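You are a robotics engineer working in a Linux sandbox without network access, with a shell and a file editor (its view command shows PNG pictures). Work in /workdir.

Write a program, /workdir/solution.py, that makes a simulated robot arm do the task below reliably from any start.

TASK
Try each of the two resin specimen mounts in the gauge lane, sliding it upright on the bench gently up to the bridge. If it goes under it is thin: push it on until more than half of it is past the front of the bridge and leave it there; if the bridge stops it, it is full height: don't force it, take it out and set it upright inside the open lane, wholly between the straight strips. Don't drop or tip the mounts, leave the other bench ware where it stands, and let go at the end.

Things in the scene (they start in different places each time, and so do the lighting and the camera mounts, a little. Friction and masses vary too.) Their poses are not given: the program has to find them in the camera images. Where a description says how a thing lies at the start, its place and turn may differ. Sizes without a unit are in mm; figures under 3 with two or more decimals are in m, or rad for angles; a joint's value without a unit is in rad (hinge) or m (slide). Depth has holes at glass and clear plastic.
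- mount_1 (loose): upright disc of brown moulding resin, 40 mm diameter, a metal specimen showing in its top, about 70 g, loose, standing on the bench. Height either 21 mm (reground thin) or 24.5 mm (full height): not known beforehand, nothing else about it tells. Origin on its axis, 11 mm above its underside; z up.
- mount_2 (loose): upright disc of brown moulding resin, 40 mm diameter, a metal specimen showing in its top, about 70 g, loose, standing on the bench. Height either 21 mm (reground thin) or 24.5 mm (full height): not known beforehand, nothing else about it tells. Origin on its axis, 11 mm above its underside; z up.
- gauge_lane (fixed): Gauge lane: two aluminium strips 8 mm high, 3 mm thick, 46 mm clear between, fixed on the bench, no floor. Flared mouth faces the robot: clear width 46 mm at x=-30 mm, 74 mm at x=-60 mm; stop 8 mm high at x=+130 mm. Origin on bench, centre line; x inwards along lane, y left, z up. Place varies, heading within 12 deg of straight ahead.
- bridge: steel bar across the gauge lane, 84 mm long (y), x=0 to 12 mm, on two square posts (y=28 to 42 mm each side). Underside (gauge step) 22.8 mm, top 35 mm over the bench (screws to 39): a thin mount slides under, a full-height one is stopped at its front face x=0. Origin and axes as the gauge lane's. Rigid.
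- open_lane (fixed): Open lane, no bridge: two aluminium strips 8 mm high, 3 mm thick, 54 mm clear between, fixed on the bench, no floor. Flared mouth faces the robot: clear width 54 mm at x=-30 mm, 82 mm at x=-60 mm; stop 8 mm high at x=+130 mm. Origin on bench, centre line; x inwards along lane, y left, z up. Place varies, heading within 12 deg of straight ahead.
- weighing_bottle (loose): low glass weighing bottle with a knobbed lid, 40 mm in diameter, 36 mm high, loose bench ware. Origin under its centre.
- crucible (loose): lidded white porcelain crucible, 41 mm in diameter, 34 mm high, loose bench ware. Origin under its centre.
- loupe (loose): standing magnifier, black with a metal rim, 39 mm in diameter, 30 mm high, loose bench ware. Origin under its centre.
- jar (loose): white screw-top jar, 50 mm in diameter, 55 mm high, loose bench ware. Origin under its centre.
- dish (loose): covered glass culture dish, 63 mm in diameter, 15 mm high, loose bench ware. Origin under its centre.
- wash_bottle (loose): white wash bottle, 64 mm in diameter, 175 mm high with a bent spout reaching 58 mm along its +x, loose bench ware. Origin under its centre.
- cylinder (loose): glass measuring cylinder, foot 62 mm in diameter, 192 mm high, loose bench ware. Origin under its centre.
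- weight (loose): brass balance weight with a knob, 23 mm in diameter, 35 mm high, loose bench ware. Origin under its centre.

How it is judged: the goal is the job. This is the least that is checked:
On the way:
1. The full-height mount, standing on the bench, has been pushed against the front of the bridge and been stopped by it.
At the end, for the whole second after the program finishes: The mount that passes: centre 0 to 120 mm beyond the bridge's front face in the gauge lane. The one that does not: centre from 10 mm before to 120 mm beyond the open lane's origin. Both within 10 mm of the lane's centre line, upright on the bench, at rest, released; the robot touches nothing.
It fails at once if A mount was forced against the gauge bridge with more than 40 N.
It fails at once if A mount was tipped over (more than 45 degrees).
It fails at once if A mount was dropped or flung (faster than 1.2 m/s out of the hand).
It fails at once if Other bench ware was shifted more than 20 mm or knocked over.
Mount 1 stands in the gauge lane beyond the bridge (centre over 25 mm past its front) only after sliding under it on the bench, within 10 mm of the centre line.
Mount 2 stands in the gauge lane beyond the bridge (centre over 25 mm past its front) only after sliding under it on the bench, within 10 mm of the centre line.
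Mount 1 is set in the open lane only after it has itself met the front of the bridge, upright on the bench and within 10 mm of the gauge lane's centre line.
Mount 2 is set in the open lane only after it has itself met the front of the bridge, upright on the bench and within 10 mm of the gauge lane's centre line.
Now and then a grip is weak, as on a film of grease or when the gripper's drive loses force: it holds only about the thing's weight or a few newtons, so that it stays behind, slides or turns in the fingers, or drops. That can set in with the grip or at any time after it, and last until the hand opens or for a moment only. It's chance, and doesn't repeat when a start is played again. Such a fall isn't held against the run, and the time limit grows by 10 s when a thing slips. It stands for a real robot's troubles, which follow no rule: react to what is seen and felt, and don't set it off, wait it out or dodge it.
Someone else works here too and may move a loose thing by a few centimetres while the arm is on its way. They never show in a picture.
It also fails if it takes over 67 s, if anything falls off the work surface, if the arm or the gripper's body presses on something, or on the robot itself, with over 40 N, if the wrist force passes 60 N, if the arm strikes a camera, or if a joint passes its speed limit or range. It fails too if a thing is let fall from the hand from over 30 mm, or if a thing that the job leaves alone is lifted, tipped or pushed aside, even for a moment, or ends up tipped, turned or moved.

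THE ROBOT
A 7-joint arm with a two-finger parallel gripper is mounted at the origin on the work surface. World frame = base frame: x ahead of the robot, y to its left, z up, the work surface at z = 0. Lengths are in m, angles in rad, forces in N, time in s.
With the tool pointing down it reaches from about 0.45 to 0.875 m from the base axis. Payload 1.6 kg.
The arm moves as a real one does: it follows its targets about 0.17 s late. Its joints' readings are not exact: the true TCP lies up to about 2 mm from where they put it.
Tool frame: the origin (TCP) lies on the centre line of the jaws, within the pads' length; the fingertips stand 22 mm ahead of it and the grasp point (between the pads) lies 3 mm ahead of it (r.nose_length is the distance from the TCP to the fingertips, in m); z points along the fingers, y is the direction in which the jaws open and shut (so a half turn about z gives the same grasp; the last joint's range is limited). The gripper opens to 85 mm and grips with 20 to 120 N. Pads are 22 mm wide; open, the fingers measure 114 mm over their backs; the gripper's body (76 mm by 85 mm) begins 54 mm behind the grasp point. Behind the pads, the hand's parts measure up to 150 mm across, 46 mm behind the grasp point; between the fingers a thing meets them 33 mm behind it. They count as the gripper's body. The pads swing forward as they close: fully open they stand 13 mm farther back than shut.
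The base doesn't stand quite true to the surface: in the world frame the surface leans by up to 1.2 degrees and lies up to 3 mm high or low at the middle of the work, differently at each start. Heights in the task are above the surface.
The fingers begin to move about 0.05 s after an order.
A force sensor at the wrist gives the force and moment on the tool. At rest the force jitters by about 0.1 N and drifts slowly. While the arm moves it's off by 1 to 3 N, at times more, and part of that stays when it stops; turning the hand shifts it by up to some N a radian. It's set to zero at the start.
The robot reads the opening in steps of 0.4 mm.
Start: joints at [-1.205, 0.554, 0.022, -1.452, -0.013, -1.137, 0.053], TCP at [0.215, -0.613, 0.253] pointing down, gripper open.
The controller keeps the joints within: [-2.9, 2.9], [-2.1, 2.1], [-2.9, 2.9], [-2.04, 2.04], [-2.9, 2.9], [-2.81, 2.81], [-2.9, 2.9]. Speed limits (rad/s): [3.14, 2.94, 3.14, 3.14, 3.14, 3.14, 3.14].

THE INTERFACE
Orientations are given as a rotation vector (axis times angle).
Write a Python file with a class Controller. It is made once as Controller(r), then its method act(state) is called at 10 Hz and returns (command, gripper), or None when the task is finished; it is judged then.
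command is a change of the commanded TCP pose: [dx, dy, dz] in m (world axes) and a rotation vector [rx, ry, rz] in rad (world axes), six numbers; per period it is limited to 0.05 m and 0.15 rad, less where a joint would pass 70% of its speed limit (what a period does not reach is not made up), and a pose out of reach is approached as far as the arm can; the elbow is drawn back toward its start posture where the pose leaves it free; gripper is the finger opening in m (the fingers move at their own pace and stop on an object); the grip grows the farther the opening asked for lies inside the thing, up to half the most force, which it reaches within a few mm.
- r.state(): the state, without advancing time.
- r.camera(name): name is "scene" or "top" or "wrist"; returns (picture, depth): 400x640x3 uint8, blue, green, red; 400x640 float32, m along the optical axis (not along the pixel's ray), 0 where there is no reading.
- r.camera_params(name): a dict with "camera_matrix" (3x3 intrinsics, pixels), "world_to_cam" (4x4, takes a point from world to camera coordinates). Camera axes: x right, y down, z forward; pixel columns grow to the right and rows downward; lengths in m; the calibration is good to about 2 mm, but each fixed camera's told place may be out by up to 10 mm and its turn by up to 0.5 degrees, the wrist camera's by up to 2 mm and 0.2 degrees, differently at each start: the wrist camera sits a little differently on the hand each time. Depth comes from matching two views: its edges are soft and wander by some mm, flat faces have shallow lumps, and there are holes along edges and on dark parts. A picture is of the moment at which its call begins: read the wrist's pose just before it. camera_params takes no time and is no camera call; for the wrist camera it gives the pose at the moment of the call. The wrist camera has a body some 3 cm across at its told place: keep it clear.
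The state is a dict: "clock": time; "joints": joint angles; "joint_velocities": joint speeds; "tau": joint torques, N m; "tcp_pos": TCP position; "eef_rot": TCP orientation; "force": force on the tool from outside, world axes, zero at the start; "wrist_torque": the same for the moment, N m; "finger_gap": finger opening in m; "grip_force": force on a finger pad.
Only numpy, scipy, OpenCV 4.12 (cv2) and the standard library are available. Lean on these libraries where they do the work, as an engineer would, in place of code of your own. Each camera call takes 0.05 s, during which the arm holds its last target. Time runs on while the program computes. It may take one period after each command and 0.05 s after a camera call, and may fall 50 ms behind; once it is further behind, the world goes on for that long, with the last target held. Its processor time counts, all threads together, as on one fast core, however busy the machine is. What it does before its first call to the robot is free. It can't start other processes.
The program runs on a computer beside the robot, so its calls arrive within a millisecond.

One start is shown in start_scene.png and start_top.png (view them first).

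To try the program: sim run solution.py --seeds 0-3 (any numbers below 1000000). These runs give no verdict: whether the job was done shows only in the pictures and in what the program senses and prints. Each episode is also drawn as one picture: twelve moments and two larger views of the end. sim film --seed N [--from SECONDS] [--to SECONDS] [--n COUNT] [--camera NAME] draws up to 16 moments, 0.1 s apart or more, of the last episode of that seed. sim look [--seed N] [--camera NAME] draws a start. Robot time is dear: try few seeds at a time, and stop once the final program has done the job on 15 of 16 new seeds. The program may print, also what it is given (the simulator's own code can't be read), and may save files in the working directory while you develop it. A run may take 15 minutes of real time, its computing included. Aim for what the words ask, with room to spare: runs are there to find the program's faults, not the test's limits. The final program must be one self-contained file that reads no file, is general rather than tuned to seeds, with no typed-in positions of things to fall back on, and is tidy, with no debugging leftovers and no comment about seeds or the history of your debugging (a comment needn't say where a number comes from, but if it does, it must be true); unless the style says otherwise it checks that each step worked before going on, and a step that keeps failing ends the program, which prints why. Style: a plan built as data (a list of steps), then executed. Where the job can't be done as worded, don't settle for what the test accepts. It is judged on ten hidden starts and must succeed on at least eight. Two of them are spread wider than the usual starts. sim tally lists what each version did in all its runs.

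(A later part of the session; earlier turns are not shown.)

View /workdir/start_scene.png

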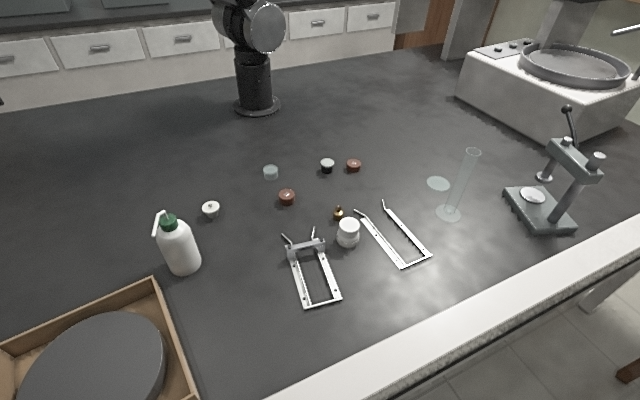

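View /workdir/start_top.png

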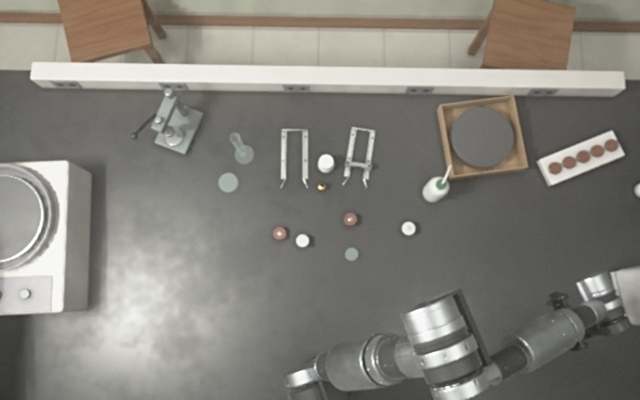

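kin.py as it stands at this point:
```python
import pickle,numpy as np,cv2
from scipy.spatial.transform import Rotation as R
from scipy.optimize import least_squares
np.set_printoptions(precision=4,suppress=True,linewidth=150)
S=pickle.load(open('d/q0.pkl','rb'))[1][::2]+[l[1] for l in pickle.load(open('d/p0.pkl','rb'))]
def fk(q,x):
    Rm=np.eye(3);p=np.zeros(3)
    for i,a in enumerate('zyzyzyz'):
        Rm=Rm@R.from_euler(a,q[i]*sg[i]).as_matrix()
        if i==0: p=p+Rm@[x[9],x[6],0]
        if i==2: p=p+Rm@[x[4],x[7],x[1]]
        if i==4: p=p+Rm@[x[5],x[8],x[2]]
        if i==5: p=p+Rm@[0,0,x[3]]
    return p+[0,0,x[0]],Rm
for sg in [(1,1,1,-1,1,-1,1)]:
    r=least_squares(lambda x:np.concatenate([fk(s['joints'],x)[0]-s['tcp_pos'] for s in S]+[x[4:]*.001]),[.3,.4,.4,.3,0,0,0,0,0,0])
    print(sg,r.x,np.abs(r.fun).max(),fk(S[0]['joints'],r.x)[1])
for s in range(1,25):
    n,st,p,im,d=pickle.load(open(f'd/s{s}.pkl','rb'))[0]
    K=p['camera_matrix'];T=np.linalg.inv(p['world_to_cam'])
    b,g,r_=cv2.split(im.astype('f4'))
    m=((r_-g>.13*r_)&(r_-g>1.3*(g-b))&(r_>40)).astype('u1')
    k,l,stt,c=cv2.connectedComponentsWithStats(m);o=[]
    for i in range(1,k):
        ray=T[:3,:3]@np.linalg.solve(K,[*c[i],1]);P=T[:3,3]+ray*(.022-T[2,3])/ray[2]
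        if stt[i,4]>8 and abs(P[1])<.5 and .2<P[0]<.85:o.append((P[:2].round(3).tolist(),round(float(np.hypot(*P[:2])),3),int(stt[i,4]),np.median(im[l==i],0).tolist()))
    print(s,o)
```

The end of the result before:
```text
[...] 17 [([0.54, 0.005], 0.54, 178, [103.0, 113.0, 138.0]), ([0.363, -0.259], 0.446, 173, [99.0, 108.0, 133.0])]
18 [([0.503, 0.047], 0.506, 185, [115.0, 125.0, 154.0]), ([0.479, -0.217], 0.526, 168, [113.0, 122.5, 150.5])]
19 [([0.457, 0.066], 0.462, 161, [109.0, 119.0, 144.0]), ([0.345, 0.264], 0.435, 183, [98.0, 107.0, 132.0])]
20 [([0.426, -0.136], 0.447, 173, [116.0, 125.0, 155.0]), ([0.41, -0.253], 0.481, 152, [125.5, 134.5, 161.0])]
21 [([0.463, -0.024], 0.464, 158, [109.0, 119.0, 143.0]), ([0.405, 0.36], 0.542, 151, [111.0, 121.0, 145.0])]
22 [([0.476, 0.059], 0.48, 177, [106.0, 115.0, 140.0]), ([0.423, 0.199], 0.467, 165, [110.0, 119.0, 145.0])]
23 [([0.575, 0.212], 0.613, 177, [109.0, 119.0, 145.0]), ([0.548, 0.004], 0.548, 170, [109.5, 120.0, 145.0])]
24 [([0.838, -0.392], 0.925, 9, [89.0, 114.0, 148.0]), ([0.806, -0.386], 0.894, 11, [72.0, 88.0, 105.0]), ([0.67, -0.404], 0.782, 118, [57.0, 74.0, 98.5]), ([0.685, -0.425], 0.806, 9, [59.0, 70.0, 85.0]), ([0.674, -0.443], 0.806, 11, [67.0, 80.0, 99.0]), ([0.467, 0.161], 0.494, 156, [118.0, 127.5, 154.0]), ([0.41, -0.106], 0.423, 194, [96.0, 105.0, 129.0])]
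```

```bash
cd /workdir; cat > solution.py <<'E'
"""Sort two resin mounts with a go / no-go bridge gauge.

Each mount is set down in the mouth of the gauge lane and slid up to the bridge with the
shut fingers. One that goes under is pushed on and left there; one that the bridge stops is
taken out and set in the open lane. `build_plan` lists the steps, `Controller.execute` runs them.

Units are m, rad, N and s. Places are in the bench frame: the world frame leaned onto the
measured bench. A hand pose is (x, y, z, yaw, pitch, roll) of the TCP; with all angles zero the
fingers point straight down, the jaws open along y and the wrist camera is on the +x side.
"""
from dataclasses import dataclass, field
from functools import lru_cache
from itertools import product
from typing import Callable, Optional

import cv2
import numpy as np
from scipy.optimize import least_squares, linear_sum_assignment
from scipy.spatial.transform import Rotation

cv2.setNumThreads(1)

# The things on the bench.
MOUNT_RADIUS = 0.020
GAUGE_STEP = 0.0228
GAUGE_WIDTH, OPEN_WIDTH = 0.046, 0.054
BRIDGE_DEPTH = 0.012

# The robot.
PERIOD = 0.1
NOSE = 0.022                    # TCP to the shut fingertips
PAD_HALF_WIDTH = 0.011
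WRIST_BEHIND_TCP = 0.287
SHOULDER = np.array([0.0, 0.0, 0.281])
INNER_REACH = 0.465             # least distance from shoulder to wrist
DOWN = Rotation.from_rotvec([np.pi, 0.0, 0.0])

# How the job is done.
WIDE_GAP, APPROACH_GAP, RELEASE_GAP, SHUT = 0.085, 0.056, 0.050, 0.0
SURVEY_HEIGHT = 0.27            # of the TCP: the fingertips clear the tallest ware
GRIP_TIP_HEIGHT = 0.011         # the fingertips stay above the lanes' strips
PUSH_TIP_HEIGHT = 0.006
PUSH_RUN_UP = 0.005
PASSED_CENTRE = 0.014           # how far past the bridge's front a thin mount's centre is pushed
WANTED_CLEARANCE = 0.013
TRAVEL_SPEED, CARRY_SPEED, NEAR_SPEED = 0.45, 0.25, 0.07
SLIDE_SPEED, FEEL_SPEED = 0.025, 0.005
TURN_SPEED, ACCELERATION, TURN_ACCELERATION = 1.3, 1.2, 5.0
TOUCH_FORCE, BUMP_FORCE, CRASH_FORCE = 4.0, 9.0, 25.0
MAX_TRIES = 4


class StepFailed(Exception):
    """A step found that it had not worked."""


# ------------------------------------------------------------------------------------ geometry

def turn(angle):
    c, s = np.cos(angle), np.sin(angle)
    return np.array([[c, -s], [s, c]])


def disc(radius):
    size = 2 * int(round(radius)) + 1
    return cv2.getStructuringElement(cv2.MORPH_ELLIPSE, (size, size))


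def grow(mask, radius):
    return cv2.dilate(mask.astype(np.uint8), disc(radius)) > 0


def shrink(mask, radius):
    return cv2.erode(mask.astype(np.uint8), disc(radius)) > 0


def blobs(mask, least_area):
    """Yield the (rows, columns) of each connected patch of a mask."""
    count, labels, stats, _ = cv2.connectedComponentsWithStats(mask.astype(np.uint8))
    for label in range(1, count):
        left, top, width, height, area = stats[label]
        if area >= least_area:
            rows, cols = np.nonzero(labels[top:top + height, left:left + width] == label)
            yield rows + top, cols + left


def plane_z(plane, xy):
    return xy[..., 0] * plane[0] + xy[..., 1] * plane[1] + plane[2]


def fit_plane(points, inliers, tolerances):
    """Fit z = a x + b y + c, narrowing the inliers by each tolerance in turn."""
    design = np.c_[points[:, :2], np.ones(len(points))]
    for tolerance in tolerances:
        plane = np.linalg.lstsq(design[inliers], points[inliers, 2], rcond=None)[0]
        inliers = np.abs(design @ plane - points[:, 2]) < tolerance
    return plane, inliers


def orientation(pose):
    return Rotation.from_euler("ZYX", np.asarray(pose)[..., 3:]) * DOWN


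def raised(pose, by):
    return pose + [0, 0, by, 0, 0, 0]


def backed_off(pose, by):
    """The pose drawn back along its fingers."""
    return pose - np.r_[orientation(pose).apply([0, 0, by]), 0, 0, 0]


def pad_setback(gap):
    """How far behind their shut place the pads stand at an opening (they swing on an arc)."""
    return 0.0572 - np.sqrt(0.0575 ** 2 - (gap / 2 - 0.0057) ** 2)


def tip_pose(place, tip_height, gap, yaw, pitch=0.0, roll=0.0):
    """The pose with the fingertips over a bench point, their lowest corner at a given height."""
    lift = tip_height + PAD_HALF_WIDTH * abs(np.sin(pitch)) + 0.008 * abs(np.sin(roll))
    return backed_off(np.r_[place[:2], place[2] + lift, yaw, pitch, roll], NOSE - pad_setback(gap))


@lru_cache(maxsize=None)
def hand_spheres(gap):
    """The hand at an opening, as rows of (x, y, z, radius) in the tool frame."""
    def bar(start, end, half_width, radius):
        along = np.linspace(start, end, int(np.linalg.norm(end - start) / (1.6 * radius)) + 2)
        across = np.linspace(-1, 1, int(half_width / radius) + 1) * (half_width - radius)
        return [(x, side * y, z, radius) for y, z in along for x in across for side in (-1, 1)]

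    tip = np.array([gap / 2, NOSE - pad_setback(gap)])
    knuckle, heel = tip + [0.0075, -0.0445], tip + [0.0255, -0.051]
    elbow = np.array([np.interp(gap, [0, 0.04, 0.085], [0.055, 0.061, 0.062]),
                      np.interp(gap, [0, 0.085], [-0.066, -0.090])])
    spheres = (bar(tip + [0.004, -0.004], tip + [0.004, -0.034], PAD_HALF_WIDTH, 0.004)
               + bar(tip + [0.0085, -0.018], knuckle, PAD_HALF_WIDTH, 0.006)
               + bar(knuckle, heel, 0.0135, 0.007)
               + bar(heel, elbow, 0.0135, 0.007)
               + bar(elbow, np.array([0.031, -0.086]), 0.0135, 0.007)
               + bar(knuckle, np.array([0.013, -0.080]), 0.0195, 0.007)
               + bar(np.array([0.026, -0.067]), np.array([0.026, -0.130]), 0.038, 0.0165))
    spheres += [(0, 0, z, 0.046) for z in (-0.15, -0.18, -0.21, -0.24)]
    spheres += [(0.065, -0.016, -0.125, 0.024), (0.045, -0.008, -0.135, 0.022)]   # wrist camera
    return np.array(spheres)


def mount_spheres(pose, underside):
    """A mount whose underside's centre is at a bench-frame point, as spheres in the tool frame."""
    radius = 0.007
    ring = [np.r_[turn(a)[:, 0] * (MOUNT_RADIUS - radius), radius] for a in np.arange(10) * np.pi / 5]
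    centres = orientation(pose).inv().apply(underside + np.array(ring) - pose[:3])
    return np.c_[centres, np.full(len(ring), radius)]


@dataclass
class Lane:
    width: float
    origin: np.ndarray          # x, y and the bench's z there
    heading: float

    def point(self, x, y=0.0):
        return self.origin + np.r_[turn(self.heading) @ [x, y], 0.0]

    def local(self, points):
        return (np.asarray(points)[..., :2] - self.origin[:2]) @ turn(self.heading)


@dataclass(eq=False)
class Mount:
    place: np.ndarray           # x, y of the axis and the bench's z there
    height: float = GAUGE_STEP  # of its top over the bench
    verdict: Optional[str] = None


# ---------------------------------------------------------------------------------- perception

class Grid:
    """Square cells on the bench; rows run along x and columns along y."""

    def __init__(self, low, high, cell):
        self.low, self.cell = np.array(low, float), cell
        self.shape = tuple(np.round((np.array(high) - self.low) / cell).astype(int))
        self.xy = (self.low + np.moveaxis(np.indices(self.shape), 0, -1) * cell).astype(np.float32)

    def index(self, points):
        cells = np.rint((points[..., :2] - self.low) / self.cell).astype(int)
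        return (np.clip(cells[..., 0], 0, self.shape[0] - 1),
                np.clip(cells[..., 1], 0, self.shape[1] - 1))


WORK_AREA = Grid((0.26, -0.56), (0.92, 0.56), 0.002)


class View:
    """One picture with its depth, as points in the bench frame and heights over the bench."""

    def __init__(self, picture, depth, matrix, camera_pose):
        self.picture, self.depth, self.matrix = picture, depth, np.asarray(matrix)
        self.rotation, self.eye = camera_pose[:3, :3], camera_pose[:3, 3]
        rows, cols = np.indices(depth.shape, np.float32)
        to_ray = (self.rotation @ np.linalg.inv(self.matrix)).astype(np.float32)
        self.rays = cv2.transform(cv2.merge([cols, rows, np.ones_like(rows)]), to_ray)
        self.points = self.rays * depth[..., None] + self.eye.astype(np.float32)
        self.valid = depth > 0
        sample = self.points[::5, ::5][self.valid[::5, ::5]]
        sample = sample[(np.abs(sample - [0.55, 0, 0]) < [0.35, 0.55, 0.045]).all(axis=1)]
        if len(sample) < 300:
            raise StepFailed("the camera does not see the bench")
        level = np.abs(sample[:, 2] - np.median(sample[:, 2])) < 0.012
        noise = max(0.0012, 0.004 * self.eye[2])
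        self.floor, _ = fit_plane(sample, level, (0.008, 2 * noise, noise, noise))
        self.height = np.where(self.valid, self.points[..., 2] - plane_z(self.floor, self.points),
                               0).astype(np.float32)

    def on_bench(self, xy):
        return np.r_[xy, plane_z(self.floor, np.asarray(xy))]

    def on_plane(self, pixels, plane):
        """Where the rays of some pixels meet a plane."""
        rays = self.rays[pixels]
        reach = (plane_z(plane, self.eye) - self.eye[2]) / (rays[:, 2] - rays[:, :2] @ plane[:2])
        return self.eye + rays * reach[:, None]

    def from_above(self, image, grid, height=0.0):
        """Resample an image onto a grid that lies at a height over the bench."""
        low = self.on_bench(grid.low) + [0, 0, height] - self.eye
        axes = grid.cell * np.array([[0, 1, self.floor[1]], [1, 0, self.floor[0]]])
        homography = self.matrix @ self.rotation.T @ np.c_[axes.T, low]
        return cv2.warpPerspective(image.astype(np.float32), homography, grid.shape[::-1],
                                   flags=cv2.INTER_LINEAR | cv2.WARP_INVERSE_MAP)

    def resin(self):
        blue, green, red = cv2.split(cv2.blur(self.picture.astype(np.float32), (3, 3)))
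        return (red - green > 0.09 * red + 2) & (red - green > 1.2 * (green - blue))


def lane_outline(width):
    """Centre lines of a lane's strips and stop, as pairs of end points."""
    y = width / 2 + 0.0015
    left = np.array([[(-0.060, y + 0.014), (-0.030, y)], [(-0.030, y), (0.1315, y)],
                     [(0.1315, y), (0.1315, 0.0)]])
    return np.concatenate([left, left * [1, -1]])


def match_lane(image, grid, width, headings, flanges):
    """Correlate a lane's drawing with an image from above: best score and heading per origin."""
    lines = [(line, 0.004) for line in lane_outline(width)]
    if flanges:
        y = width / 2 + 0.008
        lines += [(np.array([(-0.026, side * y), (0.126, side * y)]), 0.008) for side in (-1, 1)]
    before, after = np.rint(np.array([[0.085, 0.110], [0.155, 0.110]]) / grid.cell).astype(int)
    padded = cv2.copyMakeBorder(image, before[0], after[0] - 1, before[1], after[1] - 1,
                                cv2.BORDER_CONSTANT)
    scores = []
    for heading in headings:
        drawing = np.zeros(before + after, np.uint8)
        for line, thickness in lines:
            ends = np.rint(16 * (line @ turn(heading).T / grid.cell + before)[:, ::-1]).astype(int)
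            cv2.line(drawing, ends[0], ends[1], 255, round(thickness / grid.cell) - 1, cv2.LINE_AA, 4)
        drawing = drawing.astype(np.float32) / drawing.sum()
        drawing = cv2.blur(drawing, (3, 3)) - cv2.blur(drawing, (15, 15))
        scores.append(cv2.matchTemplate(padded, drawing, cv2.TM_CCORR))
    return np.max(scores, axis=0), np.asarray(headings)[np.argmax(scores, axis=0)]


def spot_lanes(view):
    """Rough gauge lane and open lane from the overhead picture; the bridge tells them apart."""
    grid = Grid((0.36, -0.45), (0.92, 0.45), 0.002)
    grey = view.from_above(cv2.cvtColor(view.picture, cv2.COLOR_BGR2GRAY), grid, 0.004)
    bright = np.minimum(cv2.morphologyEx(grey, cv2.MORPH_TOPHAT, disc(6)), 50)
    raised_parts = view.from_above(view.height, grid, 0.035)
    bright[grow(view.from_above(view.height, grid) > 0.07, 6)] = 0
    score, heading = match_lane(bright, grid, (GAUGE_WIDTH + OPEN_WIDTH) / 2,
                                np.radians(np.arange(-27, 28, 3)), flanges=True)
    found = []
    for _ in range(2):
        best = np.unravel_index(np.argmax(score), score.shape)
        lane = Lane(OPEN_WIDTH, view.on_bench(grid.xy[best]), heading[best])
        local = lane.local(grid.xy)
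        score[(np.abs(local) < [0.20, 0.085]).all(axis=-1)] = -np.inf
        across = max(raised_parts[(np.abs(local - [x, 0]) < [0.004, 0.020]).all(axis=-1)].mean()
                     for x in np.arange(-0.010, 0.024, 0.004))
        found.append((across, lane))
    (_, open_lane), (bridge_height, gauge_lane) = sorted(found, key=lambda item: item[0])
    if bridge_height < 0.012:
        raise StepFailed("no lane with a bridge is to be seen")
    gauge_lane.width = GAUGE_WIDTH
    return gauge_lane, open_lane


def spot_mounts(view):
    """Rough places of the mounts in the work area from the overhead picture."""
    grid = WORK_AREA
    resin = view.from_above(view.resin(), grid, GAUGE_STEP) > 0.5
    height = view.from_above(view.height, grid, GAUGE_STEP)
    found = []
    for cells in blobs(shrink(grow(resin, 1), 1), 100):
        centre, radius = cv2.minEnclosingCircle(grid.xy[cells])
        filled = len(cells[0]) * grid.cell ** 2 / (np.pi * radius ** 2)
        if 0.016 < radius < 0.030 and filled > 0.5 and np.median(height[cells]) < 0.035:
            found.append((filled, Mount(view.on_bench(centre))))
    return [mount for _, mount in sorted(found, key=lambda item: -item[0])]


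def measure_lane(view, guess, slack):
    """Fit a lane, known to within some slack, to the strips in a wrist picture."""
    height = cv2.medianBlur(view.height, 3)
    strips = (height > 0.004) & (height < 0.011) & view.valid & ~grow(height > 0.012, 6)
    grid = Grid(guess.origin[:2] - 0.16, guess.origin[:2] + 0.16, 0.002)
    score, heading = match_lane(view.from_above(strips, grid, 0.007), grid, guess.width,
                                guess.heading + np.radians([-4, -2, 0, 2, 4]), flanges=False)
    score[np.linalg.norm(grid.xy - guess.origin[:2], axis=-1) > slack] = -np.inf
    best = np.unravel_index(np.argmax(score), score.shape)
    starts, ends = np.moveaxis(lane_outline(guess.width), 1, 0)
    runs = ends - starts

    def misfit(pose, points):
        offsets = ((points - pose[:2]) @ turn(pose[2]))[:, None] - starts
        along = np.clip((offsets * runs).sum(-1) / (runs ** 2).sum(-1), 0, 1)
        return np.linalg.norm(offsets - along[..., None] * runs, axis=-1).min(axis=1)

    pose = np.r_[grid.xy[best], heading[best]]
    points = view.points[strips][:, :2].astype(float)
    points = points[misfit(pose, points) < 0.006]
    if len(points) < 150:
        raise StepFailed("the lane's strips are not to be seen")
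    points = points[::len(points) // 700 + 1]
    fit = least_squares(misfit, pose, args=(points,), loss="soft_l1", f_scale=0.002,
                        x_scale=[1, 1, 15], gtol=None, max_nfev=25)
    if np.median(fit.fun) > 0.002:
        raise StepFailed("the strips seen do not have the lane's shape")
    lane = Lane(guess.width, view.on_bench(fit.x[:2]), fit.x[2])
    if lane.width == GAUGE_WIDTH:
        bar = lane.local(view.points[(height > 0.0315) & (height < 0.038)])
        bar = bar[(np.abs(bar - [BRIDGE_DEPTH / 2, 0]) < [0.014, 0.022]).all(axis=1)]
        if len(bar) < 60:
            raise StepFailed("the bridge is not to be seen")
        lane.origin = lane.point(np.percentile(bar[:, 0], [5, 95]).mean() - BRIDGE_DEPTH / 2)
    return lane


def measure_mounts(view):
    """The mounts whose top faces show nearly whole in a wrist picture."""
    found = []
    for rows, cols in blobs(view.resin() & view.valid, 200):
        points = view.points[rows, cols].astype(float)
        low, high = np.percentile(points[:, 2], [45, 90])
        face, inliers = fit_plane(points, (points[:, 2] >= low) & (points[:, 2] <= high),
                                  (0.002, 0.0015, 0.0015, 0.003))
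        if inliers.sum() < 150 or np.hypot(*face[:2]) > 0.5:
            continue
        top = view.on_plane((rows[inliers], cols[inliers]), face)[:, :2].astype(np.float32)
        centre, radius = cv2.minEnclosingCircle(top * 1000)
        centre, radius = np.array(centre) / 1000, radius / 1000
        filled = cv2.contourArea(cv2.convexHull(top)) / (np.pi * radius ** 2)
        if 0.017 < radius < 0.023 and filled > 0.7:
            place = view.on_bench(centre)
            found.append(Mount(place, plane_z(face, centre) - place[2]))
    return found


# ------------------------------------------------------------------------------------ planning

class BenchMap:
    """What stands on the bench, as upright columns whose heights are rounded up to a few levels."""

    LEVELS = np.array([0.026, 0.039, 0.056, 0.135, 0.200])
    LOW_WARE, TALL = 0.039, 0.07

    def __init__(self, overhead, shift):
        """Start from the overhead picture, whose places are out by the given shift."""
        grid = WORK_AREA
        seen = Grid(grid.low - shift, grid.low - shift + np.array(grid.shape) * grid.cell, grid.cell)
        height = cv2.medianBlur(overhead.height, 3)
        solid = overhead.valid & (height > 0.014) & (height < 0.21)
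        rounded = np.select([height < 0.045, height < self.TALL], self.LEVELS[1:3], height)
        self.heights = np.zeros(grid.shape, np.float32)
        np.maximum.at(self.heights, seen.index(overhead.points[solid]), rounded[solid])
        self.heights = cv2.dilate(self.heights, disc(2))
        # Glass reads as a hole; it is tall where the hole goes on up the column above it.
        holes = [overhead.from_above(~overhead.valid, seen, z) > 0.5 for z in (0, 0.06, 0.12, 0.17)]
        self.mark(grow(shrink(holes[0], 4), 5), self.LOW_WARE)
        self.mark(grow(shrink(holes[0], 11) & np.all(holes, axis=0), 9), self.LEVELS[-1])

    def mark(self, cells, height):
        self.heights[cells] = np.maximum(self.heights[cells], height)

    def update(self, view, hand):
        """Take in a wrist picture; `hand` masks the pixels that show the robot itself."""
        grid = WORK_AREA
        height = cv2.medianBlur(view.height, 3)
        holes = grow(shrink(~view.valid, 4), 4) & ~hand
        bare = view.from_above((height < 0.012) & ~holes & ~hand, grid) > 0.9
        self.heights[bare & (self.heights < self.TALL)] = 0
        depth = cv2.medianBlur(view.depth, 3)
        smooth = cv2.morphologyEx(depth, cv2.MORPH_GRADIENT, disc(1)) < 0.008
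        solid = (height > 0.012) & view.valid & smooth & ~hand
        np.maximum.at(self.heights, grid.index(view.points[solid]), height[solid])
        for pixels in blobs(holes, 100):
            foot = view.on_plane(pixels, view.floor + [0, 0, 0.012])
            if np.ptp(foot[:, :2], axis=0).max() < 0.075:
                self.mark(grid.index(foot), self.LOW_WARE)

    def forget(self, place, radius):
        near = np.linalg.norm(WORK_AREA.xy - place[:2].astype(np.float32), axis=-1) < radius
        self.heights[near & (self.heights < 0.045)] = 0

    def obstacles(self, without=None):
        """The present obstacles, leaving out the mount being handled."""
        if without is not None:
            self.forget(without.place, MOUNT_RADIUS + 0.007)
        level = np.digitize(self.heights, np.r_[0.012, self.LEVELS[:-1] + 0.002]) - 1
        return Obstacles(np.stack([cv2.distanceTransform((level != i).astype(np.uint8), cv2.DIST_L2, 5)
                                   for i in range(len(self.LEVELS))], axis=-1) * WORK_AREA.cell)


class Obstacles:
    """Chooses hand poses and routes by their distance from the columns of each level."""

    def __init__(self, distances):
        self.distances = np.minimum(distances, 1.0)

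    def clearances(self, poses, spheres):
        """For each pose, its clearance from each level and, last, from the arm's inner reach."""
        rotations = orientation(poses).as_matrix()
        centres = poses[:, None, :3] + spheres[:, :3] @ rotations.transpose(0, 2, 1)
        above = np.maximum(centres[..., 2:] - BenchMap.LEVELS, 0)
        gaps = np.sqrt(self.distances[WORK_AREA.index(centres)] ** 2 + above ** 2) - spheres[:, 3:]
        wrists = poses[:, :3] - WRIST_BEHIND_TCP * rotations[:, :, 2]
        return np.c_[gaps.min(axis=1), np.linalg.norm(wrists - SHOULDER, axis=1) - INNER_REACH]

    def crowding(self, poses, spheres):
        """A cost that rises as a run of poses nears anything, and the run's least clearance."""
        least = self.clearances(np.asarray(poses), spheres).min(axis=0)
        return 20 * ((np.maximum(WANTED_CLEARANCE - least, 0) / WANTED_CLEARANCE) ** 2).sum(), least.min()

    def best(self, options, spheres, what):
        """Of (cost, poses to check, result) options, the result cheapest with its crowding added."""
        lowest, clearance, choice = np.inf, 0.0, None
        for cost, poses, result in sorted(options, key=lambda option: option[0]):
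            if cost >= lowest:
                break
            crowding, least = self.crowding(poses, spheres)
            if cost + crowding < lowest:
                lowest, clearance, choice = cost + crowding, least, result
        if clearance < -0.002:
            raise StepFailed(f"there is no room for {what}")
        return choice

    def route(self, start, goal, spheres, least_height):
        """Waypoints up, across and down to a goal, going no higher and no farther than needed."""
        line = goal[:2] - start[:2]
        length = np.linalg.norm(line)
        detours = [(0.5, 0.0)]
        if length > 0.06:
            detours += product((0.2, 0.5, 0.8), (-0.12, -0.08, -0.04, 0.04, 0.08, 0.12))
        options = []
        for extra, (share, aside) in product((0, 0.015, 0.03, 0.05, 0.10, 0.15, 0.21), detours):
            corners = np.array([start, start + share * (goal - start), goal])
            corners[1, :2] += aside * turn(np.pi / 2) @ line / max(length, 1e-6)
            corners[:, 2] = np.maximum(corners[:, 2], least_height + extra)
            if not aside:
                corners = corners[[0, 2]]
            legs = np.diff(corners, axis=0)
            spans = np.linalg.norm(legs[:, :3], axis=1) + 0.07 * np.abs(legs[:, 3])
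            poses = np.concatenate([np.linspace(corner, corner + leg, int(span / 0.012) + 2)
                                    for corner, leg, span in zip(corners, legs, spans)])
            options.append((60 * extra + 10 * spans.sum() + 0.5 * len(legs), poses, [*corners, goal]))
        return self.best(options, spheres, "the hand's way")


def hand_yaws(place, preferred):
    """The yaws within the last joint's range at a place, each with the cost of turning to it."""
    azimuth = np.arctan2(place[1], place[0])
    yaws = preferred + np.radians(np.arange(-270, 271, 15))
    return [(yaw, abs(yaw - preferred)) for yaw in yaws if abs(yaw - azimuth) < 2.5 and abs(yaw) < 2.9]


# -------------------------------------------------------------------------------------- motion

class Arm:
    """Moves in the bench frame. The generator methods yield one command per period."""

    def __init__(self, robot):
        self.robot = robot
        self.bench_origin, self.bench_turn = np.zeros(3), Rotation.identity()
        self.opening = WIDE_GAP
        self.holding = False
        self.adopt_measured_pose()

    def adopt_measured_pose(self):
        state = self.robot.state()
        self.target_pos = np.array(state["tcp_pos"], float)
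        self.target_rot = Rotation.from_rotvec(state["eef_rot"])

    def level_to(self, plane):
        """Make a plane given in the world frame the bench frame's z = 0."""
        self.bench_origin = np.array([0.0, 0.0, plane[2]])
        self.bench_turn = Rotation.align_vectors([[-plane[0], -plane[1], 1.0]], [[0, 0, 1.0]])[0]

    def to_bench(self, position, rotation):
        back = self.bench_turn.inv()
        return np.r_[back.apply(position - self.bench_origin), (back * rotation * DOWN.inv()).as_euler("ZYX")]

    @property
    def target(self):
        return self.to_bench(self.target_pos, self.target_rot)

    @property
    def pose(self):
        state = self.robot.state()
        return self.to_bench(state["tcp_pos"], Rotation.from_rotvec(state["eef_rot"]))

    @property
    def force(self):
        return self.bench_turn.inv().apply(self.robot.state()["force"])

    @property
    def gap(self):
        return self.robot.state()["finger_gap"]

    def view(self, camera):
        params = self.robot.camera_params(camera)
        picture, depth = self.robot.camera(camera)
        pose = np.linalg.inv(params["world_to_cam"])
        back = self.bench_turn.inv().as_matrix()
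        pose[:3, :3], pose[:3, 3] = back @ pose[:3, :3], back @ (pose[:3, 3] - self.bench_origin)
        return View(picture, depth, params["camera_matrix"], pose)

    def aim(self, pose):
        """Spend one period heading for a pose."""
        position = self.bench_origin + self.bench_turn.apply(pose[:3])
        rotation = self.bench_turn * orientation(pose)
        command = np.r_[position - self.target_pos, (rotation * self.target_rot.inv()).as_rotvec()]
        self.target_pos, self.target_rot = position, rotation
        yield command, self.opening
        if self.holding and self.gap < 1.5 * MOUNT_RADIUS:
            self.holding = False
            raise StepFailed("the mount slipped out of the fingers")

    def wait(self, periods):
        for _ in range(periods):
            yield from self.aim(self.target)

    def glide(self, goal, speed, limit=CRASH_FORCE):
        """Send the target along a straight line with a smooth start and stop."""
        start, rest = self.target, self.force
        span = np.array([np.linalg.norm((goal - start)[:3]), np.linalg.norm((goal - start)[3:])]) + 1e-9
        if span[0] < 1e-4 and span[1] < 1e-3:
            return
        pace = np.min([speed, TURN_SPEED] / span)
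        urge = np.min([ACCELERATION, TURN_ACCELERATION] / span)
        pace = min(pace, np.sqrt(urge))
        periods = int(np.ceil((1 / pace + pace / urge) / PERIOD))
        times = (np.arange(periods) + 0.5) * PERIOD
        rates = np.minimum(pace, urge * np.minimum(times, times[::-1]))
        for share in np.cumsum(rates) / rates.sum():
            previous = self.pose
            yield from self.aim(start + share * (goal - start))
            if np.linalg.norm(self.force - rest) > limit:
                yield from self.retreat_to(previous)
                raise StepFailed("the hand ran into something")

    def retreat_to(self, pose):
        periods = int(np.linalg.norm((pose - self.target)[:3]) / 0.04) + 1
        for waypoint in np.linspace(self.target, pose, periods + 1)[1:]:
            yield from self.aim(waypoint)

    def settle(self):
        """Wait for the arm to catch up; tell whether it has reached its target."""
        for _ in range(8):
            yield from self.wait(1)
            error = np.linalg.norm((self.pose - self.target) * [1, 1, 1, 0.1, 0.1, 0.1])
            if error < 0.001:
                break
        return error < 0.003

    def move(self, waypoints, speed, limit=CRASH_FORCE):
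        """Go through waypoints and come to rest at the last."""
        for waypoint in waypoints:
            yield from self.glide(waypoint, speed, limit)
        if not (yield from self.settle()):
            self.adopt_measured_pose()
            yield from self.glide(waypoints[-1], NEAR_SPEED, limit)
            if not (yield from self.settle()):
                self.adopt_measured_pose()
                raise StepFailed("the arm does not reach its target")

    def feel(self, goal, speed, rest):
        """Creep towards a pose; stop and return True if something steadily resists."""
        start = self.target
        length = np.linalg.norm((goal - start)[:3])
        direction = (goal - start)[:3] / length
        periods = int(np.ceil(length / speed / PERIOD))
        for waypoint in np.linspace(start, goal, periods + 1)[1:]:
            yield from self.aim(waypoint)
            if (rest - self.force) @ direction > TOUCH_FORCE:
                if speed > FEEL_SPEED:
                    yield from self.aim(self.pose)
                    return True
                yield from self.wait(1)
                if (rest - self.force) @ direction > TOUCH_FORCE:
                    return True
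        return False

    def set_fingers(self, opening):
        """Order an opening and wait until the fingers have reached it or stopped on something."""
        self.opening = opening
        for period in range(15):
            before = self.gap
            if abs(before - opening) < 0.0015:
                return
            yield from self.wait(1)
            if period >= 2 and abs(self.gap - before) < 0.0005:
                return


# ---------------------------------------------------------------------------------------- plan

@dataclass
class Step:
    name: str
    action: Callable                        # generator that raises StepFailed if it did not work
    args: tuple = ()
    when: Callable = lambda: True
    retry_from: Optional[str] = None        # the step to go back to; by default this one
    tries: int = field(default=0, init=False)


def build_plan(job):
    plan = [Step("find the lanes and mounts", job.find_things),
            Step("survey the bench", job.survey, retry_from="find the lanes and mounts")]
    for i, name in enumerate(("first mount", "second mount")):
        def is_full(i=i):
            return job.mounts[i].verdict == "full height"

        def is_thin(i=i):
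            return job.mounts[i].verdict == "thin"

        pick, slide, take = f"pick up the {name}", f"slide the {name} to the bridge", f"take the {name} out"
        plan += [
            Step(pick, job.pick_up, (i,)),
            Step(f"set the {name} in the gauge lane", job.set_in_gauge_lane, (i,), retry_from=pick),
            Step(f"get behind the {name}", job.get_behind, (i,), retry_from=pick),
            Step(slide, job.slide, (i,), retry_from=f"get behind the {name}"),
            Step(f"check that the {name} is through", job.check_through, (i,), is_thin,
                 retry_from=f"get behind the {name}"),
            Step(take, job.pick_up, (i,), is_full),
            Step(f"set the {name} in the open lane", job.set_in_open_lane, (i,), is_full, take),
            Step(f"check the {name} in the open lane", job.check_in_open_lane, (i,), is_full, take),
        ]
    return plan + [Step("withdraw", job.withdraw)]


class Controller:
    def __init__(self, r):
        self.arm = Arm(r)
        self.overhead = self.map = self.gauge_lane = self.open_lane = None
        self.mounts = []
        self.load = None                    # the held mount, as spheres in the tool frame
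        self.hang = 0.0                     # how far its underside is below the TCP
        self.commands = self.execute(build_plan(self))

    def act(self, state):
        return next(self.commands, None)

    def execute(self, plan):
        names = [step.name for step in plan]
        index = 0
        while index < len(plan):
            step = plan[index]
            try:
                if step.when():
                    yield from step.action(*step.args)
                index += 1
            except StepFailed as failure:
                step.tries += 1
                print(f"{step.name}: {failure}")
                yield from self.recover()
                if step.tries >= MAX_TRIES:
                    print(f"Giving up: could not {step.name} in {MAX_TRIES} tries.")
                    return
                index = names.index(step.retry_from or step.name)
        print("Done:", ", ".join(mount.verdict for mount in self.mounts))

    def recover(self):
        """Put down whatever is still held and lift the hand clear of the low ware."""
        arm = self.arm
        try:
            yield from arm.wait(2)
            if arm.holding:
                on_bench = raised(arm.target, self.hang - arm.target[2] - 0.003)
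                yield from arm.feel(on_bench, SLIDE_SPEED, arm.force)
                yield from self.release()
            yield from arm.move([raised(arm.target, max(0.10 - arm.target[2], 0))], CARRY_SPEED)
        except StepFailed as failure:
            print(f"while recovering: {failure}")

    # Looking.

    def look(self):
        """Take a wrist picture with the hand empty and bring the map up to date."""
        view, hand = self.wrist_view()
        self.map.update(view, hand)
        return view

    def wrist_view(self):
        pose = self.arm.pose
        view = self.arm.view("wrist")
        to_tool = orientation(pose).inv().as_matrix()
        in_tool = cv2.transform(view.points, np.c_[to_tool, -to_tool @ pose[:3]])
        hand = cv2.inRange(in_tool, (-0.045, -0.080, -0.15), (0.045, 0.080, NOSE + 0.004)) > 0
        return view, grow(hand & view.valid, 8)

    def track_mounts(self, view, within=0.09):
        """Pair the mounts in a picture with the known ones; return those that were seen."""
        known = [mount for mount in self.mounts if mount.verdict != "thin"]
        seen = [mount for mount in measure_mounts(view) if not self.is_through(mount)]
        if not seen or not known:
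            return []
        apart = np.array([[np.linalg.norm((a.place - b.place)[:2]) for b in seen] for a in known])
        pairs = [(known[i], seen[j]) for i, j in zip(*linear_sum_assignment(np.minimum(apart, within)))
                 if apart[i, j] < within]
        for mount, sighting in pairs:
            mount.place, mount.height = sighting.place, sighting.height
        return [mount for mount, _ in pairs]

    def is_through(self, mount):
        x, y = self.gauge_lane.local(mount.place)
        return 0 < x < 0.13 and abs(y) < GAUGE_WIDTH / 2

    def search_for(self, mount):
        """Look for a lost mount from high above where it was last known to be."""
        for ahead in (0.0, 0.12):
            above = np.r_[mount.place[:2], SURVEY_HEIGHT, 0, 0, 0]
            above[:2] *= max(np.linalg.norm(above[:2]) + ahead, 0.45) / np.linalg.norm(above[:2])
            yield from self.travel(above, self.map.obstacles())
            if mount in self.track_mounts(self.look(), within=0.35):
                return
        raise StepFailed("the mount is nowhere to be seen")

    # Moving.

    def travel(self, goal, obstacles):
        """Take the empty hand to a pose, above the low ware."""
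        arm = self.arm
        spheres = hand_spheres(max(arm.opening, round(arm.gap, 2)))
        least_height = 0.065 if np.linalg.norm((goal - arm.target)[:2]) < 0.06 else 0.095
        yield from arm.move(obstacles.route(arm.target, goal, spheres, least_height), TRAVEL_SPEED)

    def release(self):
        self.arm.holding = False
        yield from self.arm.set_fingers(RELEASE_GAP)
        if self.arm.gap < RELEASE_GAP - 0.004:
            raise StepFailed("the fingers do not open")

    def choose_grasp(self, mount, obstacles, preferred_yaw):
        lane, place = self.gauge_lane, mount.place
        x, y = lane.local(place)
        yaws = hand_yaws(place, preferred_yaw)
        if -0.032 < x < 0 and abs(y) < 0.008:
            # Between the strips the jaws shut square to the lane and on its centre line.
            place, yaws = np.r_[lane.point(x - 0.001)[:2], place[2]], [(lane.heading, 0.0)]
        tip_height = max(GRIP_TIP_HEIGHT, mount.height - 0.014)
        options = []
        for (yaw, cost), pitch in product(yaws, np.radians([0, 6, -6, 12, -12, 20, -20, -30])):
            grasp = tip_pose(place, tip_height, 2 * MOUNT_RADIUS, yaw, pitch)
            approach = np.linspace(grasp, backed_off(grasp, 0.08), 4)
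            options.append((cost + 14 * abs(pitch), approach, grasp))
        return obstacles.best(options, hand_spheres(APPROACH_GAP), "a grip on the mount")

    def pusher_pose(self, x, y=0.0, roll=0.0):
        """The pose with the shut fingers' leading edge at a place in the gauge lane."""
        lane = self.gauge_lane
        return tip_pose(lane.point(x - PAD_HALF_WIDTH, y), PUSH_TIP_HEIGHT, SHUT, lane.heading, 0.0, roll)

    def choose_push(self, centres, obstacles):
        """The mount's start along the gauge lane and the hand's roll that leave most room to push."""
        options = []
        for (rank, x), roll in product(enumerate(centres), np.radians([0, 8, -8, 16, -16, 24, -24])):
            stroke = np.linspace(self.pusher_pose(x - MOUNT_RADIUS - PUSH_RUN_UP, roll=roll),
                                 self.pusher_pose(PASSED_CENTRE - MOUNT_RADIUS, roll=roll), 7)
            options.append((2 * rank + 8 * abs(roll), stroke, (x, roll)))
        return obstacles.best(options, hand_spheres(SHUT), "pushing")

    def set_down(self, mount, lane, places, obstacles):
        """Carry the held mount to the roomiest of some places along a lane and stand it there."""
        arm = self.arm
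        held = arm.target
        offset = (held[:2] - mount.place[:2]) @ turn(held[3])
        options = []
        for rank, x in enumerate(places):
            place = lane.point(x)
            for yaw, cost in hand_yaws(place, lane.heading):
                pose = np.r_[place[:2] + turn(yaw) @ offset, place[2] + self.hang, yaw, held[4:]]
                cost += 0.5 * (rank + abs(yaw - held[3]))
                options.append((cost, [pose, raised(pose, 0.03)], (pose, place)))
        spheres = np.r_[hand_spheres(RELEASE_GAP), self.load]
        pose, place = obstacles.best(options, spheres, "setting the mount down")
        route = obstacles.route(held, raised(pose, 0.020), np.r_[hand_spheres(2 * MOUNT_RADIUS), self.load],
                                self.hang + 0.020)
        try:
            yield from arm.move(route, CARRY_SPEED)
        finally:
            mount.place = np.r_[arm.pose[:2], 0.0]

        # The mount may have slid in the fingers, so see where it hangs now.
        pose_now = arm.pose
        hanging = [seen for seen in measure_mounts(arm.view("wrist"))
                   if np.linalg.norm(seen.place[:2] - place[:2]) < 0.02]
        doubt = 0.010
        if hanging:
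            pose[:2] = pose_now[:2] + place[:2] - hanging[0].place[:2]
            pose[2] = max(pose_now[2] - (hanging[0].height - mount.height), pose[2] - 0.001)
            doubt = 0.002
        yield from arm.move([np.r_[pose[:2], arm.target[2], pose[3:]], raised(pose, doubt)],
                            NEAR_SPEED, BUMP_FORCE)
        yield from arm.feel(raised(pose, -0.0015), FEEL_SPEED, arm.force)
        yield from self.release()
        mount.place = place

    # The steps.

    def find_things(self):
        self.overhead = self.arm.view("top")
        self.gauge_lane, self.open_lane = spot_lanes(self.overhead)
        self.mounts = spot_mounts(self.overhead)[:2]
        if len(self.mounts) < 2:
            raise StepFailed(f"{len(self.mounts)} of the two mounts are to be seen")
        yield from self.arm.wait(1)

    def survey(self):
        """Measure the bench and both lanes with the wrist camera, and map what stands about."""
        arm = self.arm
        rough = sorted([self.gauge_lane, self.open_lane], key=lambda lane: lane.origin[1])
        lanes, views = {}, []
        for guess in rough:
            above = np.r_[guess.point(-0.07)[:2], SURVEY_HEIGHT, 0, 0, 0]
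            yield from arm.move([above], TRAVEL_SPEED)
            if not views:
                arm.level_to(np.zeros(3))
                arm.level_to(arm.view("wrist").floor)
            views.append(self.wrist_view())
            lanes[guess.width] = measure_lane(views[-1][0], guess, slack=0.035)
        shift = np.mean([lanes[guess.width].origin - guess.origin for guess in rough], axis=0)[:2]
        self.gauge_lane, self.open_lane = lanes[GAUGE_WIDTH], lanes[OPEN_WIDTH]
        self.map = BenchMap(self.overhead, shift)
        for mount in self.mounts:
            mount.place = np.r_[mount.place[:2] + shift, 0.0]
        for view, hand in views:
            self.map.update(view, hand)
            self.track_mounts(view)

        # A mount in the way of the gauge lane goes first. Otherwise the one that looks taller
        # does, so that a mount left under the bridge is not nudged by the next.
        def order(mount):
            x, y = self.gauge_lane.local(mount.place)
            return not (-0.125 < x < 0 and abs(y) < 0.06), -mount.height
        self.mounts.sort(key=order)

    def pick_up(self, i):
        arm, mount = self.arm, self.mounts[i]
        arm.opening = APPROACH_GAP
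        obstacles = self.map.obstacles(without=mount)
        grasp = self.choose_grasp(mount, obstacles, self.gauge_lane.heading)
        for _ in range(MAX_TRIES):
            yield from self.travel(backed_off(grasp, 0.08), obstacles)
            seen = mount in self.track_mounts(self.look())
            if not seen:
                yield from self.search_for(mount)
            obstacles = self.map.obstacles(without=mount)
            earlier, grasp = grasp, self.choose_grasp(mount, obstacles, grasp[3])
            if not seen or np.abs((grasp - earlier) * [1, 1, 1, 0.05, 0.05, 0]).max() > 0.012:
                continue
            # A last look just above it, in case it has been moved meanwhile.
            expected = mount.place
            yield from arm.move([backed_off(grasp, 0.03)], CARRY_SPEED)
            if mount in self.track_mounts(arm.view("wrist")) and np.linalg.norm(mount.place - expected) < 0.004:
                break
        else:
            raise StepFailed("the mount does not stay where it is seen")
        yield from arm.move([grasp], NEAR_SPEED, BUMP_FORCE)
        yield from arm.set_fingers(SHUT)
        if abs(arm.gap - 2 * MOUNT_RADIUS) > 0.004:
            gap = arm.gap
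            yield from arm.set_fingers(APPROACH_GAP)
            raise StepFailed(f"the fingers shut to {gap * 1000:.0f} mm, not on the mount")
        arm.holding = True
        self.hang = grasp[2] - mount.place[2]
        self.load = mount_spheres(grasp, mount.place)
        # Ease a mount that stands against the bridge away from it while lifting.
        away = 0.006 * turn(self.gauge_lane.heading)[:, 0] if mount.verdict else np.zeros(2)
        yield from arm.glide(grasp + np.r_[-away, 0.016, 0, 0, 0], NEAR_SPEED)
        mount.place = mount.place - np.r_[away, 0]

    def set_in_gauge_lane(self, i):
        mount = self.mounts[i]
        obstacles = self.map.obstacles(without=mount)
        x, _ = self.choose_push((-0.047, -0.042, -0.037), obstacles)
        yield from self.set_down(mount, self.gauge_lane, [x], obstacles)

    def get_behind(self, i):
        """Shut the fingers and lower them behind the mount in the gauge lane's mouth."""
        arm, mount = self.arm, self.mounts[i]
        mount.verdict = None
        yield from arm.glide(raised(arm.target, max(0.065 - arm.target[2], 0)), CARRY_SPEED)
        yield from arm.wait(1)
        arm.opening = SHUT
        obstacles = self.map.obstacles(without=mount)
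        x = self.gauge_lane.local(mount.place)[0]
        _, roll = self.choose_push([x], obstacles)
        above = raised(self.pusher_pose(x - MOUNT_RADIUS - PUSH_RUN_UP, roll=roll), 0.045)
        yield from self.travel(above, obstacles)
        yield from arm.set_fingers(SHUT)
        view = self.look()
        self.gauge_lane = measure_lane(view, self.gauge_lane, slack=0.008)
        if mount not in self.track_mounts(view):
            raise StepFailed("the mount is not in the gauge lane")
        x, y = self.gauge_lane.local(mount.place)
        if not (-0.065 < x < 0 and abs(y) < 0.009 and mount.height < 0.027):
            raise StepFailed("the mount does not stand on the gauge lane's centre line")
        behind = self.pusher_pose(x - MOUNT_RADIUS - PUSH_RUN_UP, roll=roll)
        yield from arm.glide(raised(behind, 0.025), CARRY_SPEED)
        yield from arm.move([behind], NEAR_SPEED, BUMP_FORCE)

    def slide(self, i):
        """Push the mount along the lane, creeping where it would meet the bridge."""
        arm, mount, lane = self.arm, self.mounts[i], self.gauge_lane
        roll, rest = arm.target[5], arm.force

        def centre_at(pose):
            tips = backed_off(pose, -NOSE)
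            return lane.local(tips[:3])[0] + PAD_HALF_WIDTH + MOUNT_RADIUS

        stopped = False
        for centre, speed in ((-MOUNT_RADIUS - 0.004, SLIDE_SPEED), (-MOUNT_RADIUS + 0.007, FEEL_SPEED),
                              (PASSED_CENTRE - 0.003, SLIDE_SPEED), (PASSED_CENTRE, FEEL_SPEED)):
            if not stopped and centre > centre_at(arm.target):
                stopped = yield from arm.feel(self.pusher_pose(centre - MOUNT_RADIUS, roll=roll), speed, rest)
        if not stopped:
            yield from arm.wait(3)
        centre = centre_at(arm.pose)
        mount.place = lane.point(centre)
        clear = self.pusher_pose(centre - MOUNT_RADIUS - 0.008, roll=roll)
        yield from arm.glide(clear, NEAR_SPEED, np.inf)
        yield from arm.glide(raised(clear, 0.045), CARRY_SPEED)
        if centre > PASSED_CENTRE / 2:
            mount.verdict = "thin"
        elif stopped and abs(centre + MOUNT_RADIUS) < 0.005:
            mount.verdict = "full height"
        else:
            raise StepFailed(f"the mount stuck with its centre at {centre * 1000:.0f} mm")

    def check_through(self, i):
        yield from self.arm.settle()
        view = self.look()
        x, y = self.gauge_lane.local(view.points[view.resin() & (np.abs(view.height - 0.021) < 0.004)]).T
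        x = x[(np.abs(y) < GAUGE_WIDTH / 2) & (x > -0.06)]
        if np.sum(x > MOUNT_RADIUS + 0.005) < 100 or np.sum(x < -MOUNT_RADIUS + 0.005) > 100:
            raise StepFailed("the mount is not well past the front of the bridge")

    def set_in_open_lane(self, i):
        mount = self.mounts[i]
        yield from self.set_down(mount, self.open_lane, (0.035, 0.020, 0.060, 0.090),
                                 self.map.obstacles(without=mount))

    def check_in_open_lane(self, i):
        arm, mount = self.arm, self.mounts[i]
        yield from arm.move([backed_off(arm.target, 0.06)], CARRY_SPEED)
        if mount not in self.track_mounts(self.look()):
            raise StepFailed("the mount is not in the open lane")
        x, y = self.open_lane.local(mount.place)
        if not (0 < x < 0.11 and abs(y) < 0.008 and mount.height < 0.027):
            raise StepFailed("the mount does not stand between the straight strips")

    def withdraw(self):
        yield from self.arm.move([raised(self.arm.target, 0.04)], CARRY_SPEED)
E
cat > off.py <<'E'
import pickle,time,numpy as np,cv2,solution as S
np.set_printoptions(precision=4,suppress=True,linewidth=150)
def V(l): return S.View(l[3],l[4],l[2]['camera_matrix'],np.linalg.inv(l[2]['world_to_cam']))
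out=[]
for s in range(1,25):
    t=time.time(); v=V(pickle.load(open(f'd/s{s}.pkl','rb'))[0])
    g,o=S.spot_lanes(v); m=S.spot_mounts(v); t=time.time()-t; M=S.BenchMap(v,np.zeros(2))
    print(s,g.origin,round(g.heading,2),o.origin,round(o.heading,2),len(m),round(t,2))
    G=S.WORK_AREA
    im=np.dstack([v.from_above(v.picture[...,c],G,.004) for c in range(3)]).astype('u1')
    for h,c in ((.012,(0,255,0)),(.05,(0,255,255)),(.1,(0,0,255))):
        k=M.heights>h; im[k&~S.shrink(k,1)]=c
    for L,c in((g,(255,0,255)),(o,(255,255,0))):
        for a,b in S.lane_outline(L.width):
            cv2.line(im,*[tuple(int(q) for q in G.index(L.point(*e))[::-1]) for e in (a,b)],c,1)
    for q in m: cv2.circle(im,tuple(int(q) for q in G.index(q.place)[::-1]),3,(255,0,0),-1)
    out.append(im[::-1,::-1][20:,40:-40])
cv2.imwrite('m.png',np.vstack([np.hstack(out[i:i+4]) for i in range(0,24,4)]))
for f in ('q0','q1'):
    L=pickle.load(open(f'd/{f}.pkl','rb'))[0]; g,o=S.spot_lanes(V(L[0])); print(g,o)
    for l in L[1:]:
        v=V(l); print(v.floor,S.measure_mounts(v))
        for q in (g,o):
            t=time.time()
            try: print('   ',S.measure_lane(v,q,.035),time.time()-t)
            except S.StepFailed as e: print('   ',e)
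E
python3 off.py
```

View /workdir/m.png

```text
Traceback (most recent call last):
  File "/workdir/off.py", line 7, in <module>
    g,o=S.spot_lanes(v); m=S.spot_mounts(v); t=time.time()-t; M=S.BenchMap(v,np.zeros(2))
        ~~~~~~~~~~~~^^^
  File "/workdir/solution.py", line 274, in spot_lanes
    score, heading = match_lane(bright, grid, (GAUGE_WIDTH + OPEN_WIDTH) / 2,
                     ~~~~~~~~~~^^^^^^^^^^^^^^^^^^^^^^^^^^^^^^^^^^^^^^^^^^^^^^
  File "/workdir/solution.py", line 263, in match_lane
    scores.append(cv2.matchTemplate(padded, drawing, cv2.TM_CCORR))
                  ~~~~~~~~~~~~~~~~~^^^^^^^^^^^^^^^^^^^^^^^^^^^^^^^
cv2.error: OpenCV(4.12.0) /io/opencv/modules/imgproc/src/templmatch.cpp:1168: error: (-215:Assertion failed) (depth == CV_8U || depth == CV_32F) && type == _templ.type() && _img.dims() <= 2 in function 'matchTemplate'
```

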